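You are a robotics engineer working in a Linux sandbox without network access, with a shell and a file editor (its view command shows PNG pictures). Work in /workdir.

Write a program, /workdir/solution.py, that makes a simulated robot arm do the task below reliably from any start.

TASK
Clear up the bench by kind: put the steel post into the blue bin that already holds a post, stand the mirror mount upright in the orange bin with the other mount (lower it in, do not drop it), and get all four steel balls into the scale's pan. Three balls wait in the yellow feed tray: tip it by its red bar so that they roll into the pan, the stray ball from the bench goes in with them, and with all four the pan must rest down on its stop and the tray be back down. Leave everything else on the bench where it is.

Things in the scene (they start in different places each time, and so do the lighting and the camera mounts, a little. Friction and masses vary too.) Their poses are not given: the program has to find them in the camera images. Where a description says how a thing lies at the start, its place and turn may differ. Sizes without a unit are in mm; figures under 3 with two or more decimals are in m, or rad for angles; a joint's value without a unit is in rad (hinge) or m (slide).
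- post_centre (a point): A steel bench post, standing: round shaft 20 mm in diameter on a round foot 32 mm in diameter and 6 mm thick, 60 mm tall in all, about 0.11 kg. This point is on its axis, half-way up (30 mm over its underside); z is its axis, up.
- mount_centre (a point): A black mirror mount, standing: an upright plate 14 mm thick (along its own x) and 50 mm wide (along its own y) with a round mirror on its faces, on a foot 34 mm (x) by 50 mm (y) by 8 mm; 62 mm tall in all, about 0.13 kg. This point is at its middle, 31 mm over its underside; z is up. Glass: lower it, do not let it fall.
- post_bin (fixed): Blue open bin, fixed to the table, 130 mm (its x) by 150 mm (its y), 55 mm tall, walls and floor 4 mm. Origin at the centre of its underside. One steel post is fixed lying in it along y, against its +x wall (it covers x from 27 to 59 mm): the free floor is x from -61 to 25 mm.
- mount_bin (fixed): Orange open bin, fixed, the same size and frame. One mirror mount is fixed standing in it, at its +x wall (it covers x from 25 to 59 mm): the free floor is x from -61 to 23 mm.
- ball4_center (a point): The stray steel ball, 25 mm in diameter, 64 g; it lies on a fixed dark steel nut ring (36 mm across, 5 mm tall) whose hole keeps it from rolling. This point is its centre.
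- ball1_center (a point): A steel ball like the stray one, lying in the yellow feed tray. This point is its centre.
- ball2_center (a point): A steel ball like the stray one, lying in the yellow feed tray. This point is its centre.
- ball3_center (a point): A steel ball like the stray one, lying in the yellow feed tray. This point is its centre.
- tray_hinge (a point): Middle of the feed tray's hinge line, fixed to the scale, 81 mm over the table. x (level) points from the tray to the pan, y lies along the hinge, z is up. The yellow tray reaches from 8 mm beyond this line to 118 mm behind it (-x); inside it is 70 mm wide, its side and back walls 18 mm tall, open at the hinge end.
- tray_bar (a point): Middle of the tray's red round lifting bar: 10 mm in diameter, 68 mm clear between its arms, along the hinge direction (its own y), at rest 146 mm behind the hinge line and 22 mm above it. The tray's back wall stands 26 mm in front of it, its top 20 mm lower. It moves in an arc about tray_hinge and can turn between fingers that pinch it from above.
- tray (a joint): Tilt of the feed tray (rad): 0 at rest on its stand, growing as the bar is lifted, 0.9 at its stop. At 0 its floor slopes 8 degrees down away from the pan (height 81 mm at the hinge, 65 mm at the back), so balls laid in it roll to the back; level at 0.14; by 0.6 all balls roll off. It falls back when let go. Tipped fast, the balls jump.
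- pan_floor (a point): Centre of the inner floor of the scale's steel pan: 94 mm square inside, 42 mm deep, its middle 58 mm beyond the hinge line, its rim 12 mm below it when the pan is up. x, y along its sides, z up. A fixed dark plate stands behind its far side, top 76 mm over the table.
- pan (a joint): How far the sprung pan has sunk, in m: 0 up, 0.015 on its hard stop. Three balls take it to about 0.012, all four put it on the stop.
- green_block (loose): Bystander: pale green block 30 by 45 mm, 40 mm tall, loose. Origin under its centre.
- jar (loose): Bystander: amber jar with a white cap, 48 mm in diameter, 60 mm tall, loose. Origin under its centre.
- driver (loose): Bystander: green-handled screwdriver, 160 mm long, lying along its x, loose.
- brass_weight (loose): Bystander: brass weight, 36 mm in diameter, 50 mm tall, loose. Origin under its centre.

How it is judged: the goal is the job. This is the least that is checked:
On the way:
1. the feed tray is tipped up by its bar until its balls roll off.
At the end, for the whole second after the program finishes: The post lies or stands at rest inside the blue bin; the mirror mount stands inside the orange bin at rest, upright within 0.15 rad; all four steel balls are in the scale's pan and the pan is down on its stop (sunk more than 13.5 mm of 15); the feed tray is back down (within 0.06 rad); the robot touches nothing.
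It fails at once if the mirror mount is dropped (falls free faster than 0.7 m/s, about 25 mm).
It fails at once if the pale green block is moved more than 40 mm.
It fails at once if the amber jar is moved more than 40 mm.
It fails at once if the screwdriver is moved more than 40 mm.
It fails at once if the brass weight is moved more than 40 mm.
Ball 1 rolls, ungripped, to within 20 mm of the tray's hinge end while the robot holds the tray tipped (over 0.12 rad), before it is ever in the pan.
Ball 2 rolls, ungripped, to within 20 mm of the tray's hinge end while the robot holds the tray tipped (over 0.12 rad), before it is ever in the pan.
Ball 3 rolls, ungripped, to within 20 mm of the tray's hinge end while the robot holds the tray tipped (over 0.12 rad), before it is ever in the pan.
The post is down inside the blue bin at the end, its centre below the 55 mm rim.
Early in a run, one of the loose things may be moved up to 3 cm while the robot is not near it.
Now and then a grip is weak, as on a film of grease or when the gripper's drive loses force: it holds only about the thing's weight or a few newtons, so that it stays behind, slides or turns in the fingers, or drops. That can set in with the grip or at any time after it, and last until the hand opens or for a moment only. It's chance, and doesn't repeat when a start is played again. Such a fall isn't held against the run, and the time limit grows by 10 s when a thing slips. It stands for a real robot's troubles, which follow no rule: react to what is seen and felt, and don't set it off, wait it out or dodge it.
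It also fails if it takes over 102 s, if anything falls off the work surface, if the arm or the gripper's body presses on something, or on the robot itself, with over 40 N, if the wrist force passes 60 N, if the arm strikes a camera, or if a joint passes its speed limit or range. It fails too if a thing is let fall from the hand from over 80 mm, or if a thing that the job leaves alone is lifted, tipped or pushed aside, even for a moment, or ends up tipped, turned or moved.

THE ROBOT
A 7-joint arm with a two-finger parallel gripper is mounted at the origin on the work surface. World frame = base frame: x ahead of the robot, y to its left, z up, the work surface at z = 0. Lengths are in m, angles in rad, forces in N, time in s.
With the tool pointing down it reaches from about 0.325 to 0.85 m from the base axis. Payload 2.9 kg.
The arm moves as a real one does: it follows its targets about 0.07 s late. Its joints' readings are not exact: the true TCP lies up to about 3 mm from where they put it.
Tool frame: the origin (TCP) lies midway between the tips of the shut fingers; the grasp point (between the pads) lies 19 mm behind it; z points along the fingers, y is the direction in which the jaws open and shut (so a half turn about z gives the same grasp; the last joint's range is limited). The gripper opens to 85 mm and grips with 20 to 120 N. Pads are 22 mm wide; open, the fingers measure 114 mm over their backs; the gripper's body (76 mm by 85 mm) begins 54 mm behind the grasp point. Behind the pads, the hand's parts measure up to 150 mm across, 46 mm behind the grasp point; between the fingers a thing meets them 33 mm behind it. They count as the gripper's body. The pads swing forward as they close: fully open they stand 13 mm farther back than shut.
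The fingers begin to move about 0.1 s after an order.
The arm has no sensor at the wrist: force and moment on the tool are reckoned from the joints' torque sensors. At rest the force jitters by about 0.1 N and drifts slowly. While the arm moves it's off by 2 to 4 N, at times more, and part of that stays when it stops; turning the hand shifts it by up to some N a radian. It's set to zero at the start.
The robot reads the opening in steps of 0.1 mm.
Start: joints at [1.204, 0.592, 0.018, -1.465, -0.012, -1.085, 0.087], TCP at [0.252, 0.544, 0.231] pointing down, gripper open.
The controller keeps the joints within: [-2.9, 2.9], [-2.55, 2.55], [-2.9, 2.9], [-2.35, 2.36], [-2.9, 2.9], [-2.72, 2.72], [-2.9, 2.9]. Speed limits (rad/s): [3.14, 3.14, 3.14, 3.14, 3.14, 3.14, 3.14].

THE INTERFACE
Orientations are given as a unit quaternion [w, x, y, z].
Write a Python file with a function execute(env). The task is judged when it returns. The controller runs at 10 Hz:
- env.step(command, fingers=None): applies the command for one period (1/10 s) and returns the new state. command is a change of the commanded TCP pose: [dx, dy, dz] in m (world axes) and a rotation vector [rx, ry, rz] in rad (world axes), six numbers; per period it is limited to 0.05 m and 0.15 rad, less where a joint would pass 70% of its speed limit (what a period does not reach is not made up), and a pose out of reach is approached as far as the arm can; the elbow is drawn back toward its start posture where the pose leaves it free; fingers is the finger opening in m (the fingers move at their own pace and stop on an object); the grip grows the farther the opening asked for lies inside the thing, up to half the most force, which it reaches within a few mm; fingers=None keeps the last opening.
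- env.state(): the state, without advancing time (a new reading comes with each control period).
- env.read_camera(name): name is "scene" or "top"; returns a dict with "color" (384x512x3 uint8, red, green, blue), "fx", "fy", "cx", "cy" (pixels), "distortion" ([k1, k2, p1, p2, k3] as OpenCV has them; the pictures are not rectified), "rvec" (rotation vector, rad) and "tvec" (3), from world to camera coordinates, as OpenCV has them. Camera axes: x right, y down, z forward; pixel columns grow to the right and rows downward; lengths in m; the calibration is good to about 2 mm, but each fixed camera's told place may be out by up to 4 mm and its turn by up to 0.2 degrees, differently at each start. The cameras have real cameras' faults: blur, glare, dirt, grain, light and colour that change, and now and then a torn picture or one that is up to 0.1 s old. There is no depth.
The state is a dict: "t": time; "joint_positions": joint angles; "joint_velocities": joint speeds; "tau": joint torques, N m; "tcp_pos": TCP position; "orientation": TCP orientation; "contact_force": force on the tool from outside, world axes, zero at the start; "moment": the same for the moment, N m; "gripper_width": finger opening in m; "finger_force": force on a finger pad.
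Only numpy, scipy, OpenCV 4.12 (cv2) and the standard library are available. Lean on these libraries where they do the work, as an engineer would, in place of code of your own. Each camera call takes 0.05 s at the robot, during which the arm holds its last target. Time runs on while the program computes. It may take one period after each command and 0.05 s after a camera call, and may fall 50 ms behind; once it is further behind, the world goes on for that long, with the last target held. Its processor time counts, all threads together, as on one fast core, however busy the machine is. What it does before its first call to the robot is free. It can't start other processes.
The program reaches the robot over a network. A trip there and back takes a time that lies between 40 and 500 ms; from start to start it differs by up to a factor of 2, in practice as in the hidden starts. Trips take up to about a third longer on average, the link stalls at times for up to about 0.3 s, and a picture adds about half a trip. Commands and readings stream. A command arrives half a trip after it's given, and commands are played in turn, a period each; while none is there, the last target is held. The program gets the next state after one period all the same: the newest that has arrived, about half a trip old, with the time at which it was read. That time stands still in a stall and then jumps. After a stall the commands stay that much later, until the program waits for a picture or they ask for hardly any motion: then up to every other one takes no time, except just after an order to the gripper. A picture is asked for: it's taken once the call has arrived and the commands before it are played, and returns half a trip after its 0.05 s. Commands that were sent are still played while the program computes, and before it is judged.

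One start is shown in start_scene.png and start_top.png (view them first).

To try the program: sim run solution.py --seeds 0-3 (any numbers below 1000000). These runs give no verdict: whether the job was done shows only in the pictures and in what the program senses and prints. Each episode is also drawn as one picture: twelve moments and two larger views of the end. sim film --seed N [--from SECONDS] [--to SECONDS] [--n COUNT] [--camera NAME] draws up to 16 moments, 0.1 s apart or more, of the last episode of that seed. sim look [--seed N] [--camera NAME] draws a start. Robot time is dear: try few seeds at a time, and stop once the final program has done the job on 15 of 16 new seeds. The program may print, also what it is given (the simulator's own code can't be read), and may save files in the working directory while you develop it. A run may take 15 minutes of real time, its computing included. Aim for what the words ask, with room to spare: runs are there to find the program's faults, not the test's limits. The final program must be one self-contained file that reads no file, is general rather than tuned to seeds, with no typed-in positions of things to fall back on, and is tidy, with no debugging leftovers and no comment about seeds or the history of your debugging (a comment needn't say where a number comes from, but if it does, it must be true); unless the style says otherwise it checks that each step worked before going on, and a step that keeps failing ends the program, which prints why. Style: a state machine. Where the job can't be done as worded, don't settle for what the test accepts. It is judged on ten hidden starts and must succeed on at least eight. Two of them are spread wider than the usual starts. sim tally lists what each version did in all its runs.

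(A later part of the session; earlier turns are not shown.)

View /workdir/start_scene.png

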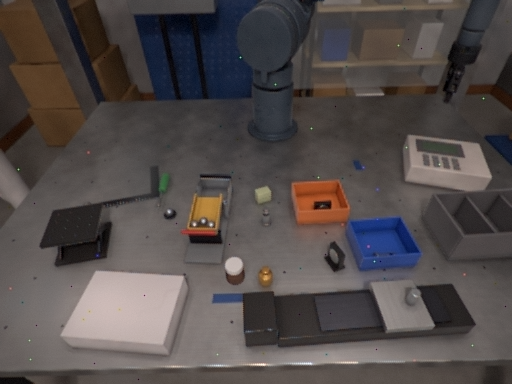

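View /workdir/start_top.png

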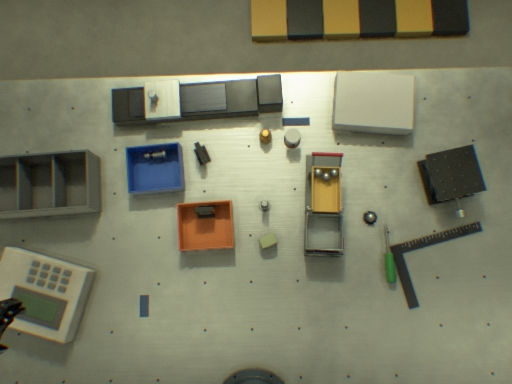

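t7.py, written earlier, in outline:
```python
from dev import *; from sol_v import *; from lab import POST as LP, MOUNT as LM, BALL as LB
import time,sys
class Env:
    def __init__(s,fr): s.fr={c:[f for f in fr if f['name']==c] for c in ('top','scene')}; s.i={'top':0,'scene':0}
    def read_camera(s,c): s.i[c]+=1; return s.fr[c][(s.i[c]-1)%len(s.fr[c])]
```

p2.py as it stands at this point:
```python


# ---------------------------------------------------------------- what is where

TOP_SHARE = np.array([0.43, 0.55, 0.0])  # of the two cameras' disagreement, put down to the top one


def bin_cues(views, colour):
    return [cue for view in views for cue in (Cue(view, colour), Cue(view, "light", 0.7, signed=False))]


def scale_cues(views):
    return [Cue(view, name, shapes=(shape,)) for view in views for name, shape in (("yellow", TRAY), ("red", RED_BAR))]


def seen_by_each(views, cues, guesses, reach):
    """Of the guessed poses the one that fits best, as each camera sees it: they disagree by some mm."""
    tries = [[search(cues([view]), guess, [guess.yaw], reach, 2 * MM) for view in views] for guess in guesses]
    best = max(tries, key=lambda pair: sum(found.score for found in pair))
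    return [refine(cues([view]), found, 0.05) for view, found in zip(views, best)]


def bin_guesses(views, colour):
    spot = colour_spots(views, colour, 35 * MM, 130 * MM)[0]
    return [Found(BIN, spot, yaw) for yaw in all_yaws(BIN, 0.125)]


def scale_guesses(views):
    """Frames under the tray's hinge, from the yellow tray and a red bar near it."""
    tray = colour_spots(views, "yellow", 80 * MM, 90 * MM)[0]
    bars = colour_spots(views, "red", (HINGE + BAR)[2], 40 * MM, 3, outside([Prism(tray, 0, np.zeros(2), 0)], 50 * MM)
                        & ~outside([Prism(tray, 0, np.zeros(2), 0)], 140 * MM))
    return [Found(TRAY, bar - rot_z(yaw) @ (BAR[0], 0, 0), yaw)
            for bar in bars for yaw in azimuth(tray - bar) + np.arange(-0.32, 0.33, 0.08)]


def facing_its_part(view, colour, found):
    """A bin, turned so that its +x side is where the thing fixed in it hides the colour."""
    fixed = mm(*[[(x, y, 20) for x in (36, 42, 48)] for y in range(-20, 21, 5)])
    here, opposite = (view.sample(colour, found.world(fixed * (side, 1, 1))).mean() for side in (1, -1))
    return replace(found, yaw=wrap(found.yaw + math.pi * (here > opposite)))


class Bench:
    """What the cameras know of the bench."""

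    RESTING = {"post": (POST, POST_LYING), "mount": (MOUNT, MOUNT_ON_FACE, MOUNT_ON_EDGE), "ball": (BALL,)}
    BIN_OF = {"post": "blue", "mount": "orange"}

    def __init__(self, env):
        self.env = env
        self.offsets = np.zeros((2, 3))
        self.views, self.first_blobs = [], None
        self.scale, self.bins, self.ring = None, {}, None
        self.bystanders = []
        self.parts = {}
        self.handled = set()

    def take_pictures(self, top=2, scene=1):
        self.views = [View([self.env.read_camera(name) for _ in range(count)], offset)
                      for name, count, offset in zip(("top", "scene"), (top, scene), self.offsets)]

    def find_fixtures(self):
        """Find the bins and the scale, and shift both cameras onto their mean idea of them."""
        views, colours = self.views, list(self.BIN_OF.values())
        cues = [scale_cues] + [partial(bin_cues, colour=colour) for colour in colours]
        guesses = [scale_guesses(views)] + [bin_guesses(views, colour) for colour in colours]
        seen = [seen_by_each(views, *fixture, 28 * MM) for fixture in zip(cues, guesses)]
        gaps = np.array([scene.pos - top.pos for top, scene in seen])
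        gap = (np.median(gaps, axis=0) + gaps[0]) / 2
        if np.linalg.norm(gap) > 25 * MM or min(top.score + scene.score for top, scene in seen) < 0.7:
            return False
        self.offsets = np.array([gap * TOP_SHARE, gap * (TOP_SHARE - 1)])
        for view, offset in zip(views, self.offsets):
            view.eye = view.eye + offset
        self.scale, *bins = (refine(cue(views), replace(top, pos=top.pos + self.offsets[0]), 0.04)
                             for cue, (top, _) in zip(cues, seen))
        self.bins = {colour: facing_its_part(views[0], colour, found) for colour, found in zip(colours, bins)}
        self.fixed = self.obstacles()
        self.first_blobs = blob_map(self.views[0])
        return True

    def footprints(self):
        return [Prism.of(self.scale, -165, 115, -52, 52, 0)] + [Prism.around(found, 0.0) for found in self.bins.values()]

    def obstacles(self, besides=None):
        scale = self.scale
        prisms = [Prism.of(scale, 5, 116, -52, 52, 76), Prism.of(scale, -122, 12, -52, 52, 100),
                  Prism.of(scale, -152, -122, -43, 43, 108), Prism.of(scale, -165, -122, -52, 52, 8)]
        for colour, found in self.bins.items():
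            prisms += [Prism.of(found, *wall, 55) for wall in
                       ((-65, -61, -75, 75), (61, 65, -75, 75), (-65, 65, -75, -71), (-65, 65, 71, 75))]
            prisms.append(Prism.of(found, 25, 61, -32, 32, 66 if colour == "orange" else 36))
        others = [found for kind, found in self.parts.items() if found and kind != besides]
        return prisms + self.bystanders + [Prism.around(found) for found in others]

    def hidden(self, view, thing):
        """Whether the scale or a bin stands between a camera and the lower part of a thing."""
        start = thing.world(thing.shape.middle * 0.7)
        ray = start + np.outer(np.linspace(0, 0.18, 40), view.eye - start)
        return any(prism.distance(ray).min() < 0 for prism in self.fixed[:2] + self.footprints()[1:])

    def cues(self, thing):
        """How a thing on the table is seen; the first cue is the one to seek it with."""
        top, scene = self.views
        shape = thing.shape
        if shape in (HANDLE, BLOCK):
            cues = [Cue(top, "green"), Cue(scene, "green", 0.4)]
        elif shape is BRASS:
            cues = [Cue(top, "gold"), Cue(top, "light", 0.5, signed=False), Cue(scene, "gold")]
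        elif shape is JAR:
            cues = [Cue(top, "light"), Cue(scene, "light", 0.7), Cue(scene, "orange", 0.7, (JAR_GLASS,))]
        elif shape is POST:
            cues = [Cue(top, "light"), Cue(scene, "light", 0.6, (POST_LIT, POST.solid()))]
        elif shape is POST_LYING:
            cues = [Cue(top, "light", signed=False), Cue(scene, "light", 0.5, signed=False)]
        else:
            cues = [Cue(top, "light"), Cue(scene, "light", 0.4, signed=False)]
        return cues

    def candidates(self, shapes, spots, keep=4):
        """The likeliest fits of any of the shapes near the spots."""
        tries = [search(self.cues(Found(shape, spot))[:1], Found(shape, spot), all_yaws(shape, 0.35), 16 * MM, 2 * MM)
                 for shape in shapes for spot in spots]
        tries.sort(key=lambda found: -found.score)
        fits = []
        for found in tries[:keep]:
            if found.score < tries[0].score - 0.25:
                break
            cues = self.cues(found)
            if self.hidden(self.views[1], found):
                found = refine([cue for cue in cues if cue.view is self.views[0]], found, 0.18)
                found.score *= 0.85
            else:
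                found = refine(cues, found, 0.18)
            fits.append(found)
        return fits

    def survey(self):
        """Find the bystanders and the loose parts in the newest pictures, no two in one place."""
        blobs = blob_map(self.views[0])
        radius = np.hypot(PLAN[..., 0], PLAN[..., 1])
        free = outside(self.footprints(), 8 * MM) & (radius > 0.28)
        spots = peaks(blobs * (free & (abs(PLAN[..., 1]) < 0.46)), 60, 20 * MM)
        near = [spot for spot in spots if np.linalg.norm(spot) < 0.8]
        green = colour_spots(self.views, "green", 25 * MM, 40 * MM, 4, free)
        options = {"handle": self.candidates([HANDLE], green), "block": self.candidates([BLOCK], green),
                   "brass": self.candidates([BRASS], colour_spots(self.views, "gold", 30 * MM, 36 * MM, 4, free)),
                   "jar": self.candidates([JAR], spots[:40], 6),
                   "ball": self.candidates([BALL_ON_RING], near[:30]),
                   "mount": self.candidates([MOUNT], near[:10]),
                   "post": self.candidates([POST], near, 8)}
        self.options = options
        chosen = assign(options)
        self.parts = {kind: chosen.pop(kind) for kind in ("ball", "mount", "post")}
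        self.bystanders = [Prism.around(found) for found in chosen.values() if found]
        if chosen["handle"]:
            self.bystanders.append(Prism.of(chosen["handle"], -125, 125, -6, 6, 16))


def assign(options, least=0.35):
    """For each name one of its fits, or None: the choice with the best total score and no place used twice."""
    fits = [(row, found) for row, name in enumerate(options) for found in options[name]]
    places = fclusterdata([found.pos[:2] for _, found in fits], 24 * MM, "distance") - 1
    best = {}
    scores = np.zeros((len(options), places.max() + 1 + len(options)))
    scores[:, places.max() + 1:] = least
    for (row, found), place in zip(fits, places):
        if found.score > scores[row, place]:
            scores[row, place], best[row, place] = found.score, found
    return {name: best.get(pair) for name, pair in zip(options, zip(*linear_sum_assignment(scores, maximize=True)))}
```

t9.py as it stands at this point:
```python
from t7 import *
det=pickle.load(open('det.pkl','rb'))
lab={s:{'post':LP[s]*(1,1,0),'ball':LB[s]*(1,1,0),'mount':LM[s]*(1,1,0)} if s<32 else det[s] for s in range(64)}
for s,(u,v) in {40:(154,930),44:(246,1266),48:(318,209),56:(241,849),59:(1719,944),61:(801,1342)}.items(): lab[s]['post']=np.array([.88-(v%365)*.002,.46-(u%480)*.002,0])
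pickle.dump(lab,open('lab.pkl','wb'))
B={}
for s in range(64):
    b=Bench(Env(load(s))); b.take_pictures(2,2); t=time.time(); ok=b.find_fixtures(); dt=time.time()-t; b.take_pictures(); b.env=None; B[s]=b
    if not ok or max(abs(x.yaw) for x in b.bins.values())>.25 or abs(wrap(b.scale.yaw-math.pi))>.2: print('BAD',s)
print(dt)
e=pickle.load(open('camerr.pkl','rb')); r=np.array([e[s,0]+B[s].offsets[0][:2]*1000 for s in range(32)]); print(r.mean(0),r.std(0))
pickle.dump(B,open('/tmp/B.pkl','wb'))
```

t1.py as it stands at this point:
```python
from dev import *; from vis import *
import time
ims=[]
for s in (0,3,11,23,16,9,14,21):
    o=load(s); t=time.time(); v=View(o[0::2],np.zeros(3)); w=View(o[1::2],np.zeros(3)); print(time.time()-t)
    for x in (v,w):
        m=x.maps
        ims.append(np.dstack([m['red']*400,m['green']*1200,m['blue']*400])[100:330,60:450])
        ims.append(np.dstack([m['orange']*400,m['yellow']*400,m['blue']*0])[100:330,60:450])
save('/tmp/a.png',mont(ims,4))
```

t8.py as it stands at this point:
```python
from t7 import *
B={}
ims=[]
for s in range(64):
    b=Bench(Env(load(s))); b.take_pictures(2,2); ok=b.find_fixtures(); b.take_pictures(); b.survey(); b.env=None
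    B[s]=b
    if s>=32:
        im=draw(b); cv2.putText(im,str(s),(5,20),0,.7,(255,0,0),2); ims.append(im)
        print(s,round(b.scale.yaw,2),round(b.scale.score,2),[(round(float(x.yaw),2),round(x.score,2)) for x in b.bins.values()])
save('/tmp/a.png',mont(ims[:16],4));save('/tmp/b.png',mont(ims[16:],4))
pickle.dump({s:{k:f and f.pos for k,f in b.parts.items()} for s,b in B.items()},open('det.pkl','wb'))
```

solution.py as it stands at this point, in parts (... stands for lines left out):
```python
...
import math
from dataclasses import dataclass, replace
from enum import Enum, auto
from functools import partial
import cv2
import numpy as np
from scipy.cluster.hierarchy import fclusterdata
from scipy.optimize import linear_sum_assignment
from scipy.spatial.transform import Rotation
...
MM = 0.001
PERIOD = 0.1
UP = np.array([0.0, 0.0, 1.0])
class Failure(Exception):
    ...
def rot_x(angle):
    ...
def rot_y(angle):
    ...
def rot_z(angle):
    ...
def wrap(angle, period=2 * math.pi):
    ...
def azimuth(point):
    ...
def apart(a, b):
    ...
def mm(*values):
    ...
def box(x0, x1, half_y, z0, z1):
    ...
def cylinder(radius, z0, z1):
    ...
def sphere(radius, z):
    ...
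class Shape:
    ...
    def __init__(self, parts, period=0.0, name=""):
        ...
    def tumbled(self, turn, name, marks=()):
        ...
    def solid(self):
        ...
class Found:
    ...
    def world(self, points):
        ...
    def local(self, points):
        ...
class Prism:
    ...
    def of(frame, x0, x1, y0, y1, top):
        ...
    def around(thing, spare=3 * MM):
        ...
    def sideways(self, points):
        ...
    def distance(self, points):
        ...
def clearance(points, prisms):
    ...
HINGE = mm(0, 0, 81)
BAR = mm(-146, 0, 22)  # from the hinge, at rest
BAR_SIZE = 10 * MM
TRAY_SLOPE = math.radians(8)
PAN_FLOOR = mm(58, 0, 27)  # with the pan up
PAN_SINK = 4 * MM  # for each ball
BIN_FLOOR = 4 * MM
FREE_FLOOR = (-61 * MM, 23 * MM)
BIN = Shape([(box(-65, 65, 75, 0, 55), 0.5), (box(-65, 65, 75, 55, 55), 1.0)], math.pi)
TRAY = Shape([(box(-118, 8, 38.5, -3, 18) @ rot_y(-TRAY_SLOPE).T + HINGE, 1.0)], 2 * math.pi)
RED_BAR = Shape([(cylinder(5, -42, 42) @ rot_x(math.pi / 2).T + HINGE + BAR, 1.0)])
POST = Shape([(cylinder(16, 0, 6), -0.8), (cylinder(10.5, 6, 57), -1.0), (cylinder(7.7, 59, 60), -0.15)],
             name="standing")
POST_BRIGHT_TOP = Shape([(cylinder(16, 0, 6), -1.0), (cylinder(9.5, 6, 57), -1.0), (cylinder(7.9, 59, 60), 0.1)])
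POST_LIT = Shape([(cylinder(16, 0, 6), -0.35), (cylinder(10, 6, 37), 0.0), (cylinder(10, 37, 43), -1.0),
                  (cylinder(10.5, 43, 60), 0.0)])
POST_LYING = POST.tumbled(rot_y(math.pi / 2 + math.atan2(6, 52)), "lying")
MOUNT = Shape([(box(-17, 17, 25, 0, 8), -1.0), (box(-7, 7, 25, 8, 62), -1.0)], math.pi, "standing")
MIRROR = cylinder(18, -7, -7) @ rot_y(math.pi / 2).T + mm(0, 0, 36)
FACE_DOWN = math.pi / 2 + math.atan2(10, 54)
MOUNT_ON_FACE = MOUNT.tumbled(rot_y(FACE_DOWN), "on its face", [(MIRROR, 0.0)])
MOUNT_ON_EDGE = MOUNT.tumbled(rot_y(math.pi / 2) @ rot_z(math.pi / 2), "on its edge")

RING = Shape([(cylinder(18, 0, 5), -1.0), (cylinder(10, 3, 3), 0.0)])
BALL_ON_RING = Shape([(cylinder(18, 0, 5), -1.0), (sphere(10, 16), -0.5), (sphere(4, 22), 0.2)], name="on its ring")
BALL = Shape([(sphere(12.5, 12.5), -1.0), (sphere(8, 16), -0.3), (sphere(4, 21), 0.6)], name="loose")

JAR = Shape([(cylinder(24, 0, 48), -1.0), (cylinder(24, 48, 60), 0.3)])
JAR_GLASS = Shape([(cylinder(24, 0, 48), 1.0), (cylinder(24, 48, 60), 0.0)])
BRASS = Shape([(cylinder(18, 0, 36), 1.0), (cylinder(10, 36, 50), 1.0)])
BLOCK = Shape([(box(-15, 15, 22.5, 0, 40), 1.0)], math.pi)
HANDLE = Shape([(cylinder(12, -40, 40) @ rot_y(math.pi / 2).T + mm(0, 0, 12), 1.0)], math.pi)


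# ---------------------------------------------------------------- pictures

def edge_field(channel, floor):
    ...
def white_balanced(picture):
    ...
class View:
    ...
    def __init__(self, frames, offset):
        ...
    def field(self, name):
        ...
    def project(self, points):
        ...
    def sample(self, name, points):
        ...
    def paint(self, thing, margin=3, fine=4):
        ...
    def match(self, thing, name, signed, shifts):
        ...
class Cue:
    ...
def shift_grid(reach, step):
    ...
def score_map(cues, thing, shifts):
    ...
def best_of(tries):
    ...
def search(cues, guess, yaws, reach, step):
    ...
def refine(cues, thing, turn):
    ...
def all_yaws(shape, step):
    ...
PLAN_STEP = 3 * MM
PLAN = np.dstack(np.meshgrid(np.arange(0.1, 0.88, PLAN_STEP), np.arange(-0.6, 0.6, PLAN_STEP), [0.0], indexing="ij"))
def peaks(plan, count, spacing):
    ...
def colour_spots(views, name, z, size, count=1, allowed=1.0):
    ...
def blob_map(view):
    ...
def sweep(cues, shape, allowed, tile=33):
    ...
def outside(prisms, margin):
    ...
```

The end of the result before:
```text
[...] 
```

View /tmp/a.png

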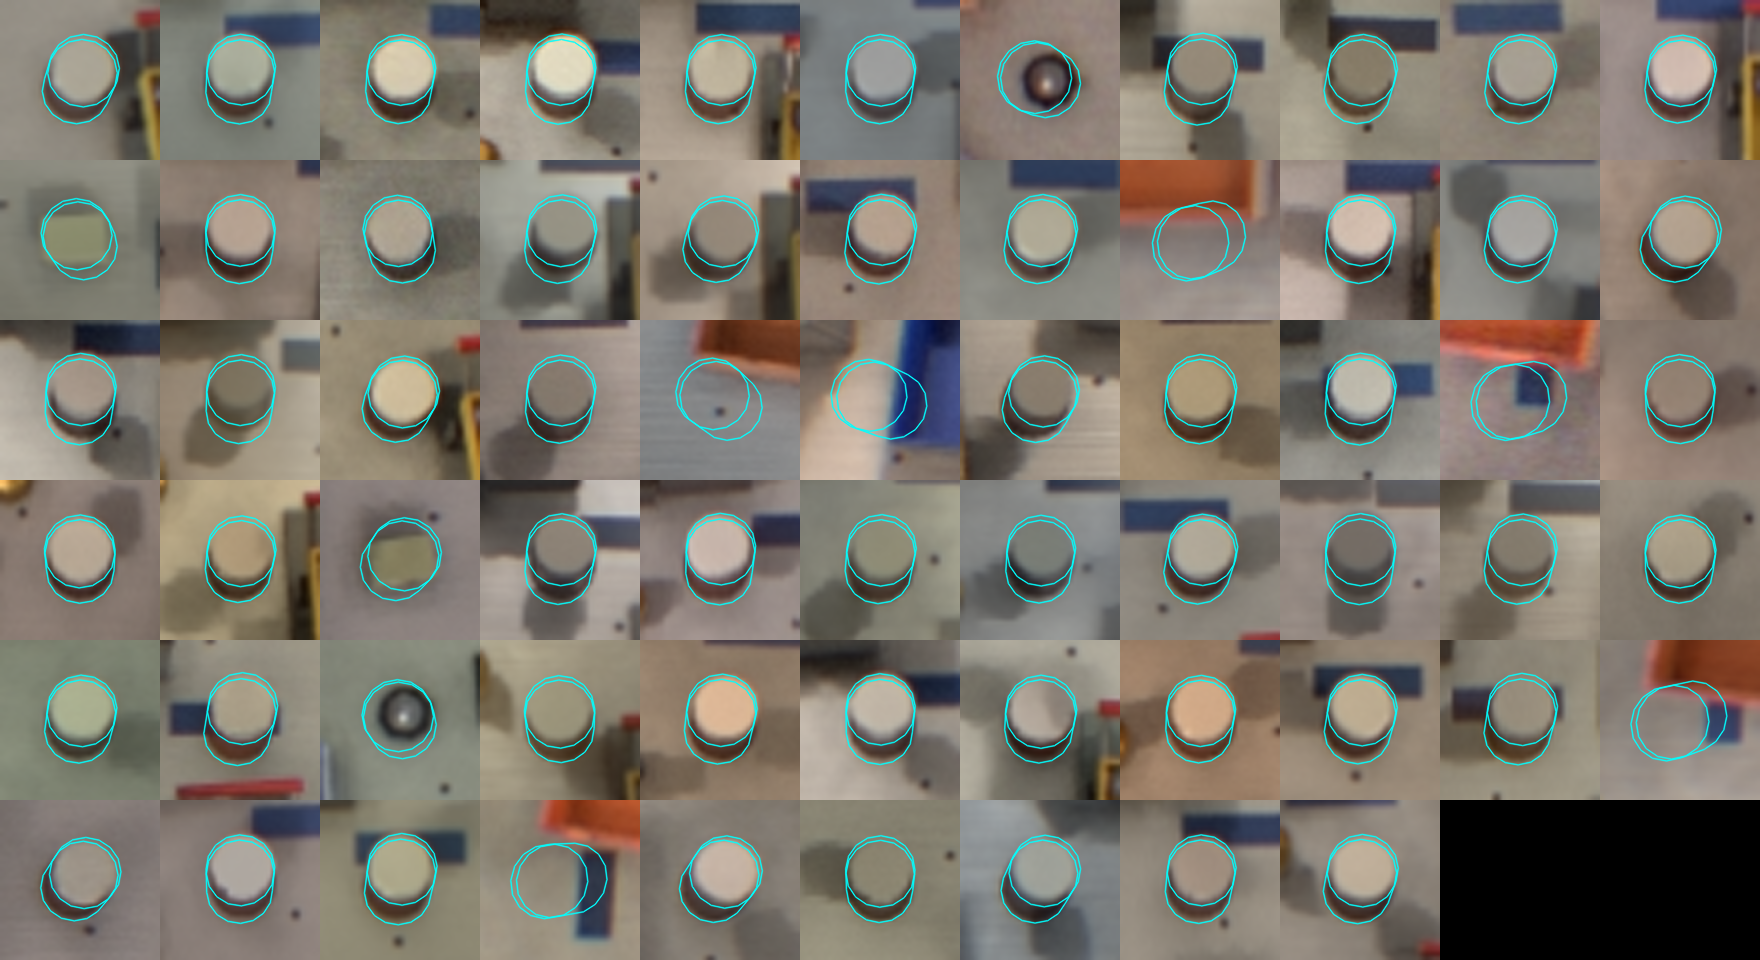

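```bash
cd /workdir; cp solution.py p1.py; python3 - <<'E'
s=open('p1.py').read()
a=s.index("JAR = Shape"); b=s.index("BRASS = Shape")
s=s[:a]+'''JAR, JAR_DIM, JAR_GLASS = (Shape([(cylinder(22.5, 0, 48), glass), (cylinder(24, 48, 60), cap)])
                           for glass, cap in ((-1.0, 0.3), (-1.0, -0.5), (1.0, 0.0)))
'''+s[b:]
open('p1.py','w').write(s)
s=open('p2.py').read()
a=s.index('    def cues(self'); b=s.index('def assign(')
s=s[:a]+'''    def cues(self, shape):
        """How a thing on the table is seen; the first cue is the one to seek it with."""
        top, scene = self.views
        if shape in (HANDLE, BLOCK):
            return [Cue(top, "green"), Cue(scene, "green", 0.4)]
        if shape is BRASS:
            return [Cue(top, "gold"), Cue(top, "light", 0.5, signed=False), Cue(scene, "gold")]
        if shape is JAR:
            return [Cue(top, "light", 1.0, (JAR, JAR_DIM)), Cue(scene, "light", 0.8, (JAR, JAR_DIM)),
                    Cue(scene, "orange", 0.5, (JAR_GLASS,))]
        if shape is POST:
            return [Cue(top, "light", 1.0, (POST, POST_BRIGHT_TOP)), Cue(scene, "light", 0.4, (POST_LIT, POST.solid()))]
        if shape is POST_LYING:
            return [Cue(top, "light", signed=False), Cue(scene, "light", 0.5, signed=False)]
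        return [Cue(top, "light"), Cue(scene, "light", 0.4, signed=False)]

    def fits(self, shapes, spots, keep=3, reach=16 * MM):
        """The likeliest fits on the table of any of the shapes near the spots."""
        tries = [search(self.cues(shape)[:1], Found(shape, spot), all_yaws(shape, 0.35), reach, 2 * MM)
                 for shape in shapes for spot in spots]
        fits = []
        for found in sorted(tries, key=lambda found: -found.score)[:keep]:
            cues = self.cues(found.shape)
            if self.hidden(self.views[1], found):
                found = refine([cue for cue in cues if cue.view is self.views[0]], found, 0.18)
                found.score *= 0.9
            else:
                found = refine(cues, found, 0.18)
            fits.append(found)
        return fits

    def round_fits(self, shape, allowed, keep):
        spots = peaks(sweep(self.cues(shape)[:1], shape, allowed), keep, 20 * MM)
        return self.fits([shape], spots, keep, 4 * MM)

    def survey(self):
        """Find the bystanders and the parts that are not put away yet, in the newest pictures."""
        views, top = self.views, self.views[0]
        radius = np.hypot(PLAN[..., 0], PLAN[..., 1])
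        table = outside(self.footprints(), 10 * MM) & (radius > 0.28)
        near = table & (abs(PLAN[..., 1]) < 0.46)
        blobs = blob_map(top)

        green = colour_spots(views, "green", 25 * MM, 40 * MM, 3, table)
        chosen = assign({"handle": self.fits([HANDLE], green, 2), "block": self.fits([BLOCK], green),
                         "brass": self.fits([BRASS], colour_spots(views, "gold", 30 * MM, 36 * MM, 3, table))})
        self.bystanders = [Prism.around(found) for found in chosen.values() if found]
        if chosen["handle"]:
            self.bystanders.append(Prism.of(chosen["handle"], -125, 125, -6, 6, 16))
        near &= outside(self.bystanders, 14 * MM)

        untouched = [kind for kind in ("ball", "mount", "post") if kind not in self.handled]
        options = {"jar": self.round_fits(JAR, near, 5)}
        near &= radius < 0.8
        if "ball" in untouched:
            options["ball"] = self.round_fits(BALL_ON_RING, near, 3) if self.ring is None else [self.ring]
        if "mount" in untouched:
            options["mount"] = self.fits([MOUNT], peaks(blobs * near, 12, 20 * MM))
        chosen = assign(options)
        jar = chosen.pop("jar")
        self.bystanders += [Prism.around(jar)] if jar else []
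        self.parts.update(chosen)
        self.ring = self.ring or chosen.get("ball")
        taken = self.bystanders + [Prism.around(found) for found in (*chosen.values(), self.ring) if found]
        if "post" in untouched:
            tint = cv2.blur(top.sample("blue", PLAN + 20 * MM * UP), (7, 7))
            fits = self.round_fits(POST, near & outside(taken, 14 * MM) & (tint < 0.13), 8)
            self.options = fits
            self.parts["post"] = best_of([found for found in fits if found.score > 0.5])
            taken += [Prism.around(self.parts["post"])] if self.parts["post"] else []


'''+s[b:]
open('p2.py','w').write(s)
E
cat p1.py p2.py > sol_v.py; cat > t13.py <<'E'
from t7 import *
B=pickle.load(open('/tmp/B.pkl','rb')); lab=pickle.load(open('lab.pkl','rb')); ims=[];M=[]
for s,b in B.items():
    for v in b.views: v.fields={}
    t=time.time(); b.survey(); dt=time.time()-t
    e={k:round(apart(f.pos,lab[s][k])*1000) if f else None for k,f in b.parts.items()}
    p=b.parts['post']; alt=best_of([f for f in b.options if apart(f.pos,lab[s]['post'])>.02]); me=best_of([f for f in b.options if apart(f.pos,lab[s]['post'])<.02])
    M.append((round(me.score-alt.score,2) if me else -1,s,round(me.score,2) if me else 0,alt.pos[:2].round(2).tolist()))
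    if any(v is None or v>9 for v in e.values()) or len(b.bystanders)!=5: print(s,e,len(b.bystanders))
    im=draw(b,res=.003); cv2.putText(im,str(s),(5,20),0,.7,(255,0,0),2); ims.append(im)
print(dt,sorted(M)[:12])
save('/tmp/a.png',mont(ims[:36],6));save('/tmp/b.png',mont(ims[36:],6))
E
python3 t13.py
```

View /tmp/a.png

View /tmp/b.png

```text
1 {'ball': 7, 'mount': 5, 'post': 7} 4
13 {'ball': 1, 'mount': 6, 'post': 404} 5
30 {'ball': 6, 'mount': 7, 'post': 154} 5
40 {'ball': 1, 'mount': 1, 'post': 303} 5
42 {'ball': 1, 'mount': 1, 'post': 1} 4
44 {'ball': 0, 'mount': 0, 'post': 392} 5
61 {'ball': 0, 'mount': 0, 'post': 287} 5
0.7045466899871826 [(-0.09, 61, 0.54, [0.28, -0.45]), (-0.05, 30, 0.6, [0.41, 0.0]), (-0.04, 13, 0.52, [0.28, -0.45]), (-0.04, 44, 0.62, [0.42, -0.41]), (-0.02, 40, 0.62, [0.38, -0.13]), (0.01, 38, 0.63, [0.28, -0.45]), (0.02, 31, 0.68, [0.28, -0.45]), (0.03, 11, 0.73, [0.26, 0.3]), (0.03, 48, 0.62, [0.28, -0.45]), (0.03, 59, 0.67, [0.27, -0.45]), (0.05, 36, 0.65, [0.28, -0.45]), (0.06, 27, 0.65, [0.28, -0.45])]
```

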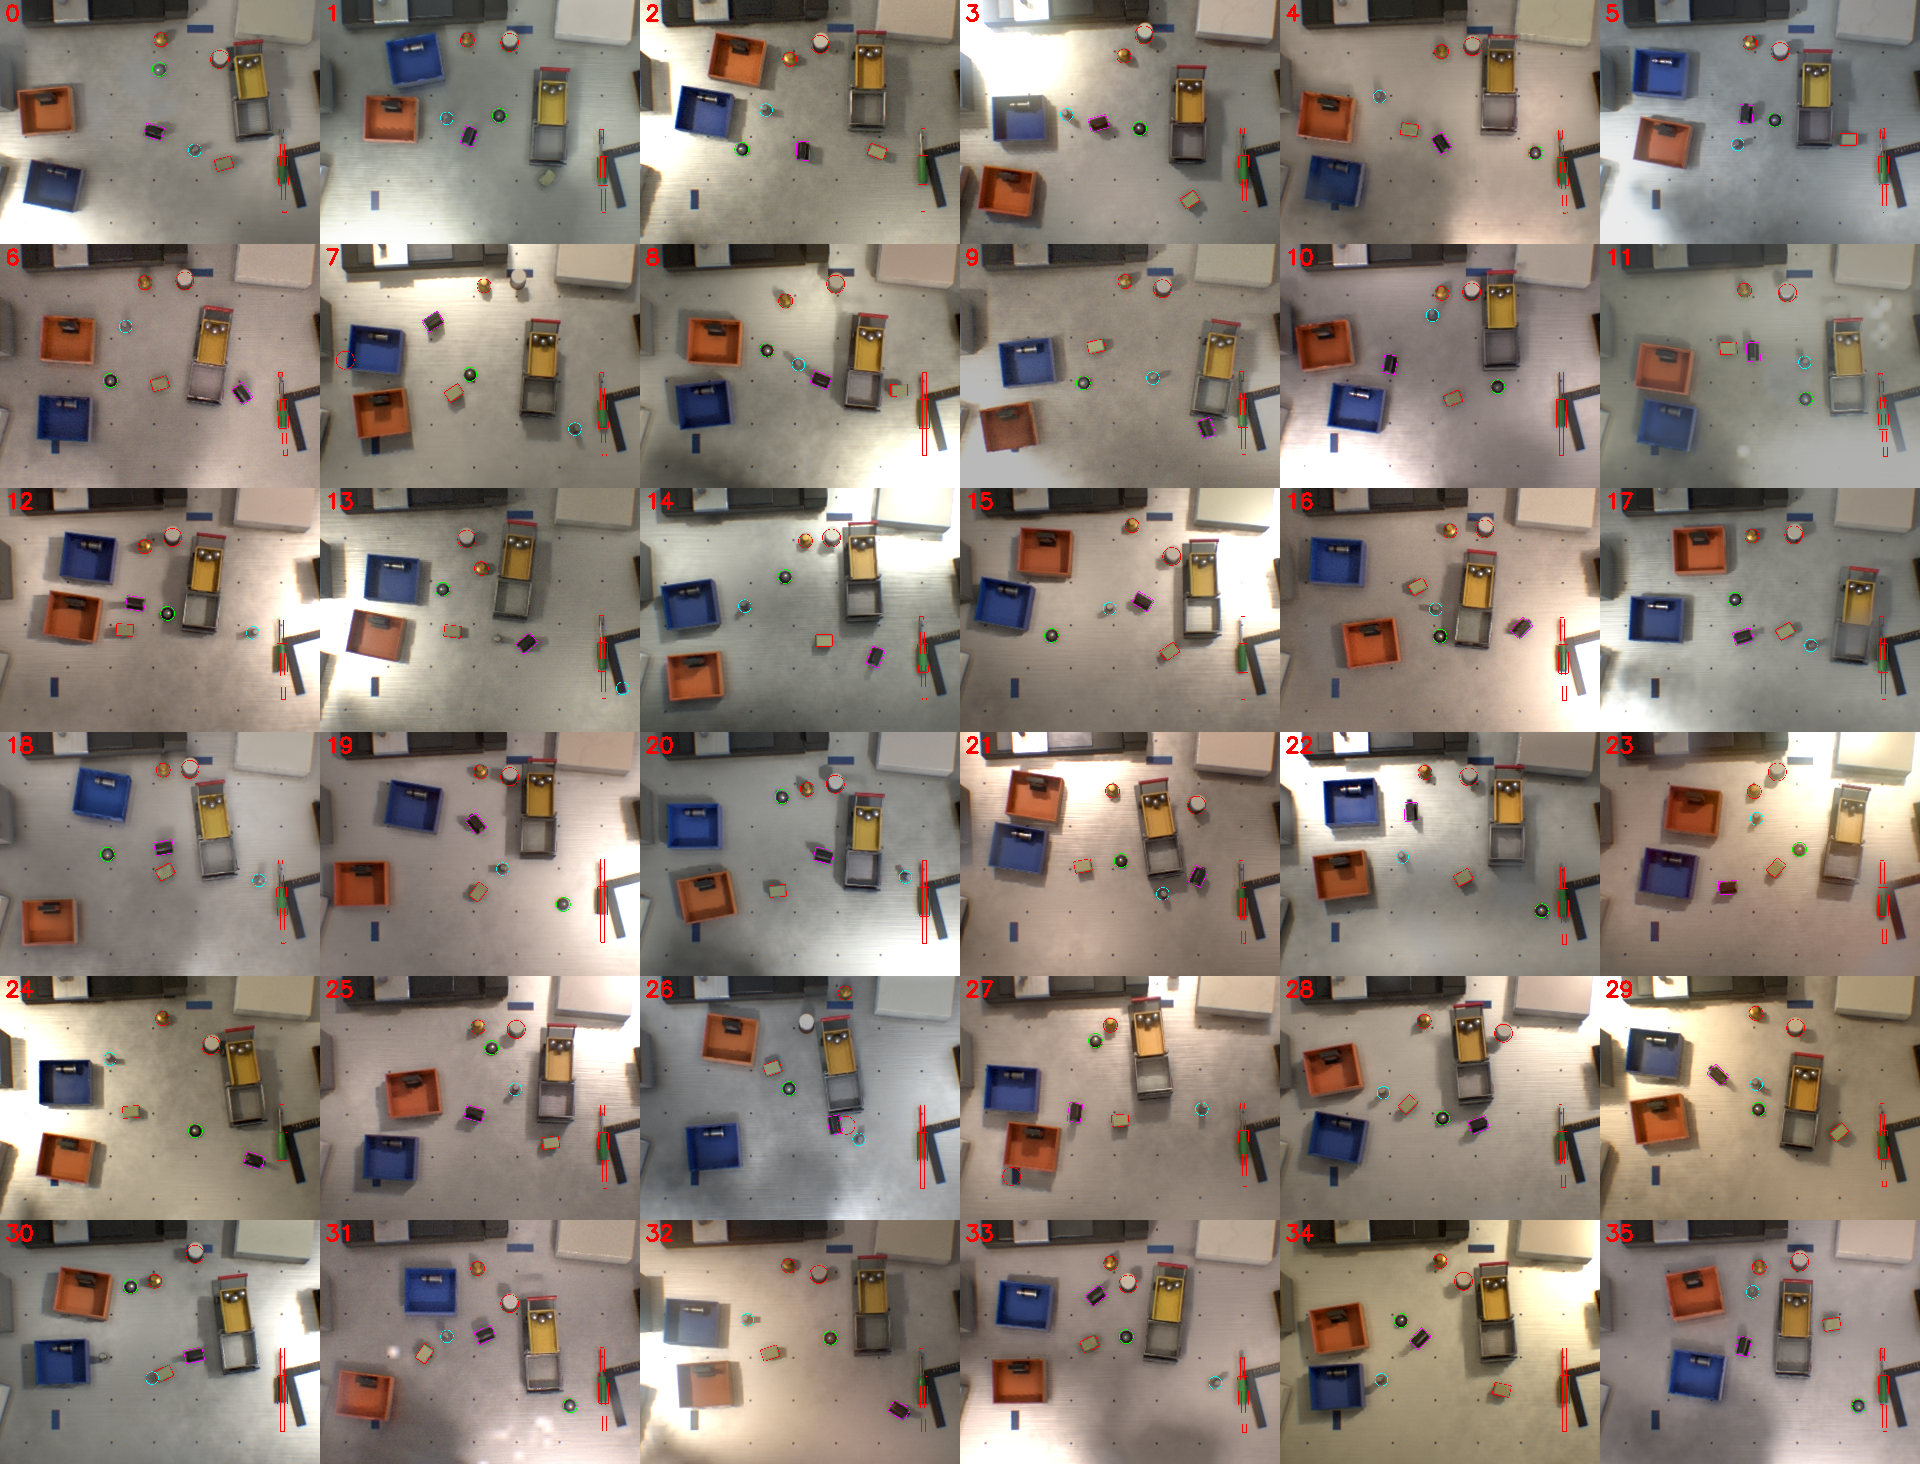

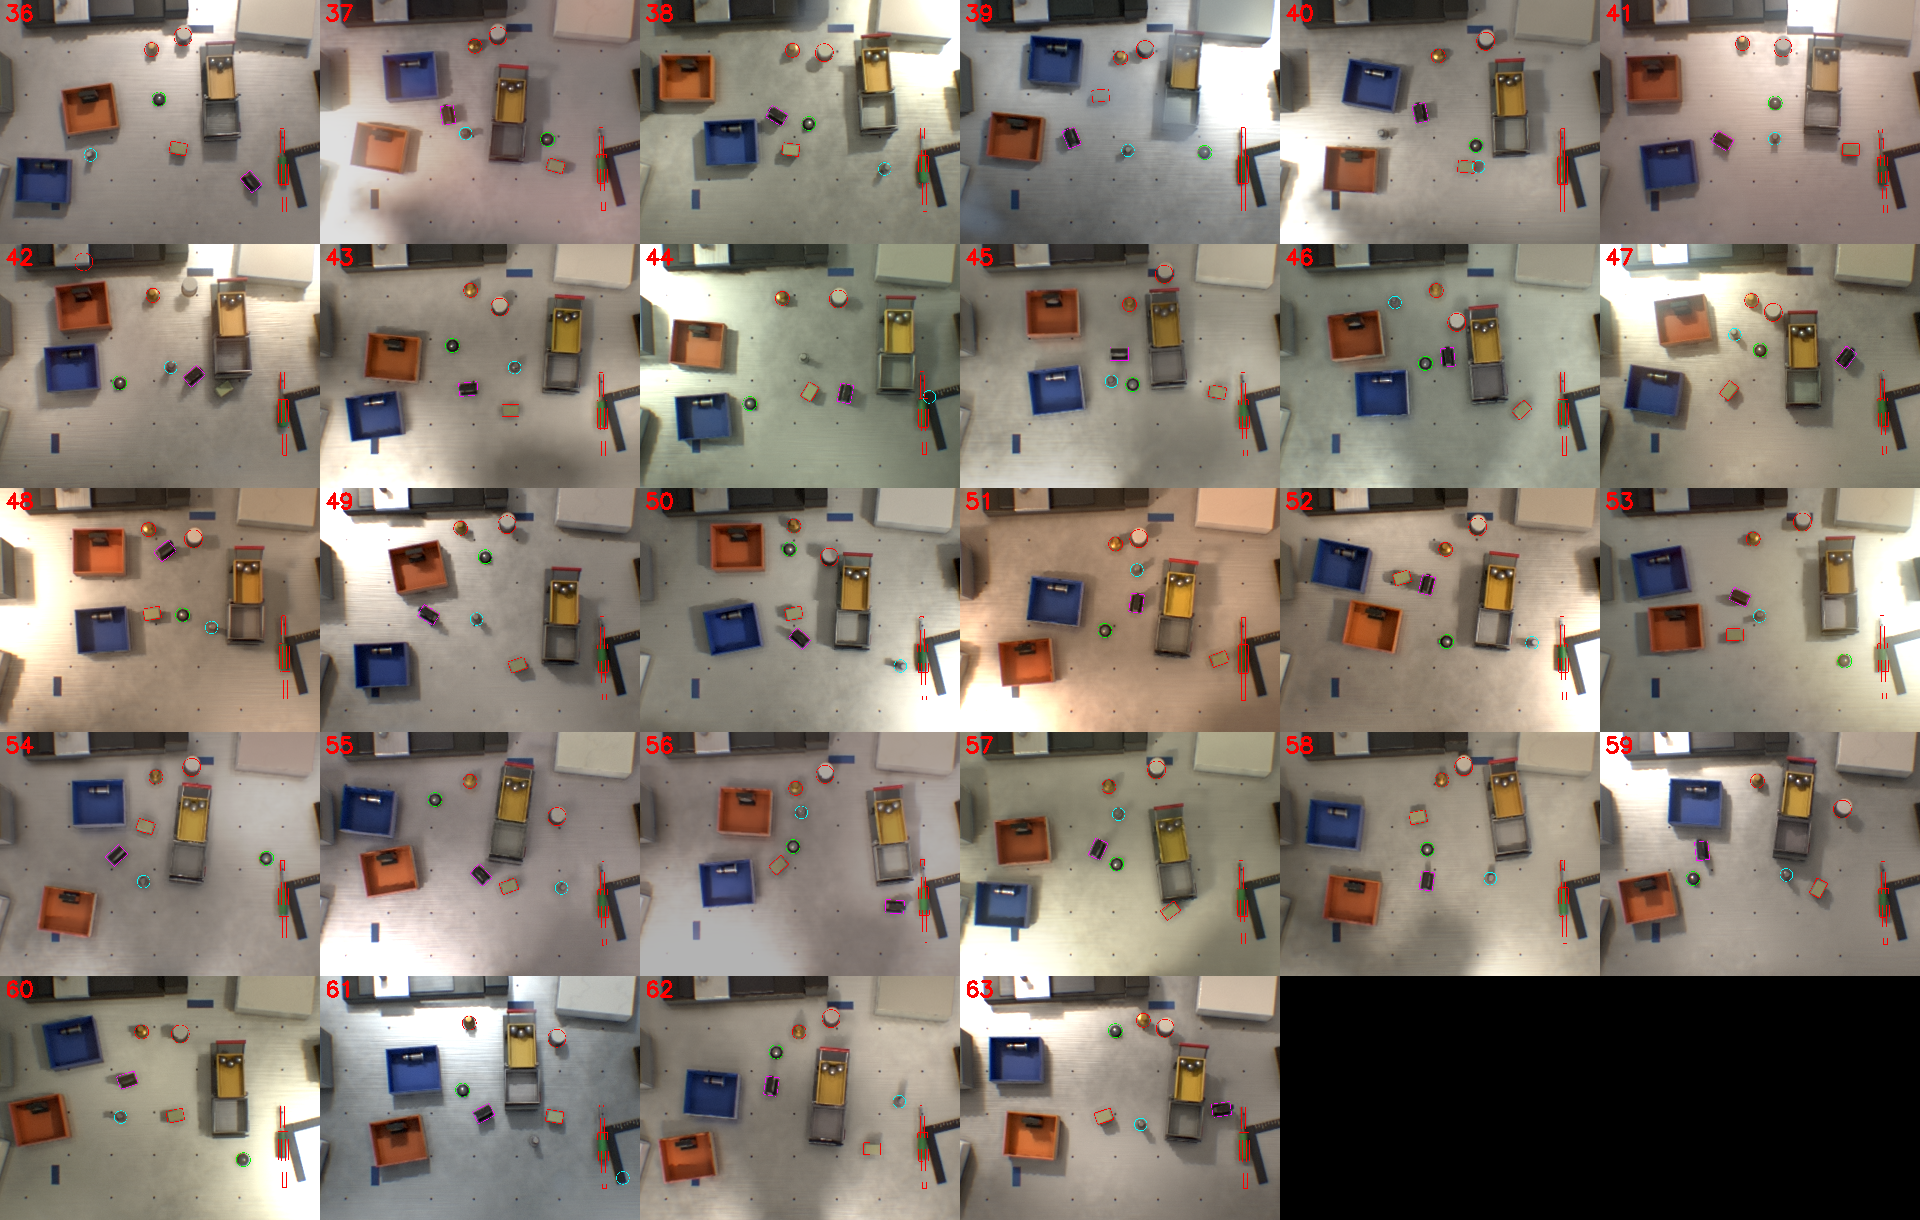

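```bash
cd /workdir; cat > t14.py <<'E'
from t7 import *
B=pickle.load(open('/tmp/B.pkl','rb')); lab=pickle.load(open('lab.pkl','rb'))
def feats(v,th):
    patch,counts,corner=v.paint(th); w=edge_field(patch,.05)[0]*counts[...,None]
    h,wd=patch.shape; sl=np.s_[corner[1]:corner[1]+h,corner[0]:corner[0]+wd]; e=v.field('light')[0][sl]
    c=v.project(th.world([0,0,.03]))-corner; Y,X=np.mgrid[:h,:wd]; ang=np.arctan2(Y-c[1],X-c[0]); out=[]
    for k in range(8):
        m=np.maximum(np.cos(ang-k*np.pi/4),0)**2
        out.append((m*(w*e).sum(2)).sum()/np.sqrt((m*(w*w).sum(2)).sum()*(m*counts*((e*e).sum(2)+.002)).sum()))
    L=v.maps['light']; lap=cv2.Laplacian(L,cv2.CV_32F)[sl]; pl=cv2.Laplacian(cv2.GaussianBlur(patch,(0,0),.5),cv2.CV_32F)
    lc=(lap*pl*counts).sum()/np.sqrt((lap*lap*counts).sum()*(pl*pl*counts).sum())
    a=np.linspace(0,2*np.pi,16,endpoint=False); ring=lambda r,z: v.sample('light',th.world(np.c_[r*np.cos(a),r*np.sin(a),a*0+z])[None])[0]
    head=ring(.003,.059).mean(); out_=ring(.03,.02); 
    g=cv2.Sobel(L,cv2.CV_32F,1,0)[sl],cv2.Sobel(L,cv2.CV_32F,0,1)[sl]
    flat=(counts*(patch<-.3)*np.hypot(*g)).sum()/(counts*(patch<-.3)).sum()/8
    rr=[ring(r,.059) for r in (.009,.012,.015)]; dip=head-np.min(rr,0)
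    con=np.median(out_)-np.min([ring(r,.03) for r in (.006,.01,.014)],0).mean()
    return min(out),lc,head-np.median(out_),out_.std(),np.mean(dip),np.percentile(dip,25),con
rows=[]
for s,b in B.items():
    b.survey(); top,sc=b.views
    for f in b.options:
        d=apart(f.pos,lab[s]['post'])
        if .012<=d<.03: continue
        t=refine(b.cues(POST)[:1],f,0); t2=search(b.cues(POST)[1:],t,[0],.003,.001)
        rows.append((s,d<.012,*f.pos[:2],t.score,t2.score,b.hidden(sc,f),*feats(top,t)))
R=np.array(rows,float); pickle.dump(R,open('R.pkl','wb'))
np.set_printoptions(precision=2,suppress=True,linewidth=200,threshold=100000)
print('s true x y top scene hid secmin lap head-out outstd dip dip25 con'); T=R[R[:,1]==1]; print(np.percentile(T,[0,5,25,50,95,100],axis=0)); print(T[np.argsort(T[:,4]+.4*T[:,5])[:12]])
F=R[R[:,1]==0]; print(F[np.argsort(-(F[:,4]+.4*F[:,5]))[:30]]);print(np.percentile(F,[0,5,25,50,95,100],axis=0))
E
python3 t14.py
```

```text
s true x y top scene hid secmin lap head-out outstd dip dip25 con
[[ 0.    1.    0.33 -0.33  0.62 -0.05  0.    0.11  0.31 -0.37  0.02  0.05 -0.08  0.17]
 [ 3.15  1.    0.39 -0.31  0.69  0.19  0.    0.47  0.38 -0.25  0.02  0.07 -0.05  0.22]
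 [15.75  1.    0.44 -0.16  0.79  0.56  0.    0.63  0.53 -0.19  0.06  0.13 -0.01  0.26]
 [31.5   1.    0.48 -0.02  0.82  0.68  0.    0.71  0.63 -0.12  0.09  0.16  0.04  0.33]
 [59.85  1.    0.64  0.15  0.88  0.86  0.    0.82  0.74  0.01  0.15  0.25  0.15  0.45]
 [63.    1.    0.71  0.19  0.92  0.88  1.    0.84  0.85  0.16  0.17  0.43  0.38  0.49]]
[[59.    1.    0.45 -0.1   0.73 -0.05  1.    0.11  0.48  0.01  0.14  0.25  0.21  0.23]
 [61.    1.    0.39 -0.18  0.69  0.18  0.    0.5   0.4   0.02  0.08  0.21  0.12  0.19]
 [13.    1.    0.43 -0.07  0.74  0.08  0.    0.59  0.51 -0.04  0.07  0.19  0.12  0.23]
 [30.    1.    0.47  0.15  0.62  0.65  0.    0.54  0.35 -0.08  0.17  0.22  0.08  0.32]
 [21.    1.    0.4  -0.15  0.83  0.16  1.    0.59  0.7   0.16  0.15  0.43  0.38  0.28]
 [40.    1.    0.48  0.15  0.81  0.25  0.    0.74  0.64 -0.19  0.15  0.14 -0.04  0.42]
 [38.    1.    0.37 -0.27  0.75  0.43  0.    0.54  0.38 -0.14  0.1   0.11 -0.03  0.34]
 [44.    1.    0.54 -0.03  0.68  0.64  0.    0.23  0.32 -0.07  0.07  0.15  0.04  0.26]
 [27.    1.    0.48 -0.26  0.69  0.62  0.    0.25  0.31 -0.05  0.08  0.12 -0.01  0.26]
 [16.    1.    0.52 -0.01  0.74  0.51  0.    0.46  0.6  -0.03  0.12  0.19  0.09  0.24]
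 [48.    1.    0.46 -0.17  0.69  0.67  0.    0.53  0.5  -0.    0.09  0.21  0.13  0.22]
 [31.    1.    0.53  0.08  0.82  0.35  0.    0.57  0.62 -0.01  0.07  0.19  0.15  0.21]]
[[11.    0.    0.26  0.3   0.78  0.46  1.    0.45  0.56  0.04  0.16  0.11 -0.02  0.18]
 [58.    0.    0.66  0.06  0.71  0.61  0.    0.46  0.32 -0.03  0.07  0.08 -0.02  0.18]
 [17.    0.    0.29  0.3   0.76  0.5   0.    0.45  0.42 -0.    0.23  0.25 -0.05  0.47]
 [41.    0.    0.29  0.3   0.8   0.37  1.    0.66  0.42  0.02  0.22  0.14 -0.06  0.29]
 [44.    0.    0.42 -0.41  0.69  0.65  0.    0.44  0.28 -0.49  0.25 -0.03 -0.05  0.55]
 [31.    0.    0.67 -0.09  0.74  0.48  0.    0.6   0.4  -0.23  0.07 -0.   -0.03  0.25]
 [31.    0.    0.28 -0.45  0.76  0.44  0.    0.43  0.41 -0.09  0.17  0.13 -0.08  0.49]
 [57.    0.    0.28 -0.45  0.75  0.44  0.    0.5   0.43 -0.08  0.26  0.19 -0.09  0.58]
 [34.    0.    0.28 -0.45  0.77  0.39  0.    0.51  0.44 -0.07  0.32  0.24 -0.11  0.7 ]
 [40.    0.    0.38 -0.13  0.74  0.46  0.    0.6   0.56 -0.37  0.05 -0.02 -0.07  0.39]
 [ 5.    0.    0.28 -0.45  0.71  0.51  0.    0.44  0.41 -0.08  0.26  0.17 -0.09  0.56]
 [59.    0.    0.27 -0.45  0.74  0.43  0.    0.49  0.41 -0.08  0.25  0.18 -0.09  0.56]
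 [57.    0.    0.42 -0.4   0.65  0.67  0.    0.37  0.29 -0.63  0.31 -0.02 -0.03  0.65]
 [46.    0.    0.28 -0.45  0.73  0.46  0.    0.43  0.4  -0.1   0.25  0.16 -0.12  0.56]
 [30.    0.    0.41  0.    0.69  0.55  0.    0.53  0.41 -0.34  0.04 -0.02 -0.08  0.35]
 [54.    0.    0.28 -0.45  0.74  0.42  0.    0.44  0.41 -0.11  0.27  0.17 -0.11  0.61]
 [37.    0.    0.27  0.3   0.75  0.41  0.    0.46  0.43 -0.05  0.12  0.1  -0.05  0.28]
 [45.    0.    0.28 -0.45  0.73  0.43  0.    0.43  0.41 -0.07  0.27  0.19 -0.09  0.59]
 [ 4.    0.    0.27 -0.45  0.73  0.44  0.    0.42  0.37 -0.09  0.28  0.2  -0.07  0.57]
 [37.    0.    0.28 -0.44  0.72  0.46  0.    0.47  0.41 -0.09  0.26  0.17 -0.08  0.56]
 [40.    0.    0.28 -0.45  0.74  0.4   0.    0.43  0.41 -0.09  0.24  0.18 -0.09  0.57]
 [23.    0.    0.35 -0.43  0.63  0.67  0.    0.37  0.26  0.12  0.28  0.22 -0.06  0.33]
 [33.    0.    0.27 -0.45  0.73  0.42  0.    0.43  0.41 -0.05  0.19  0.14 -0.06  0.43]
 [ 0.    0.    0.28 -0.45  0.73  0.43  0.    0.41  0.41 -0.1   0.25  0.17 -0.11  0.59]
 [42.    0.    0.28 -0.45  0.74  0.38  0.    0.46  0.4  -0.09  0.25  0.18 -0.08  0.56]
 [43.    0.    0.28 -0.45  0.73  0.42  0.    0.43  0.38 -0.07  0.23  0.17 -0.1   0.53]
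 [ 2.    0.    0.41 -0.29  0.77  0.32  0.    0.61  0.47 -0.22  0.04 -0.   -0.04  0.26]
 [39.    0.    0.28 -0.45  0.73  0.41  0.    0.45  0.4  -0.08  0.26  0.18 -0.1   0.58]
 [10.    0.    0.76 -0.04  0.67  0.55  0.    0.58  0.22 -0.16  0.12  0.02 -0.06  0.26]
 [42.    0.    0.42 -0.41  0.62  0.68  0.    0.32  0.41 -0.43  0.31 -0.03 -0.06  0.45]]
[[ 0.    0.    0.22 -0.47  0.44 -0.16  0.   -0.28  0.02 -0.91  0.02 -0.08 -0.25  0.04]
 [ 3.    0.    0.27 -0.45  0.53  0.05  0.    0.12  0.13 -0.71  0.07 -0.04 -0.14  0.09]
 [15.75  0.    0.31 -0.44  0.58  0.24  0.    0.29  0.24 -0.27  0.13  0.   -0.1   0.19]
 [31.5   0.    0.4  -0.4   0.61  0.37  0.    0.37  0.3  -0.08  0.25  0.06 -0.05  0.35]
 [60.    0.    0.71  0.45  0.73  0.61  0.    0.5   0.47  0.22  0.37  0.24  0.    0.72]
 [63.    0.    0.79  0.46  0.8   0.69  1.    0.66  0.56  0.44  0.44  0.32  0.05  0.9 ]]
```

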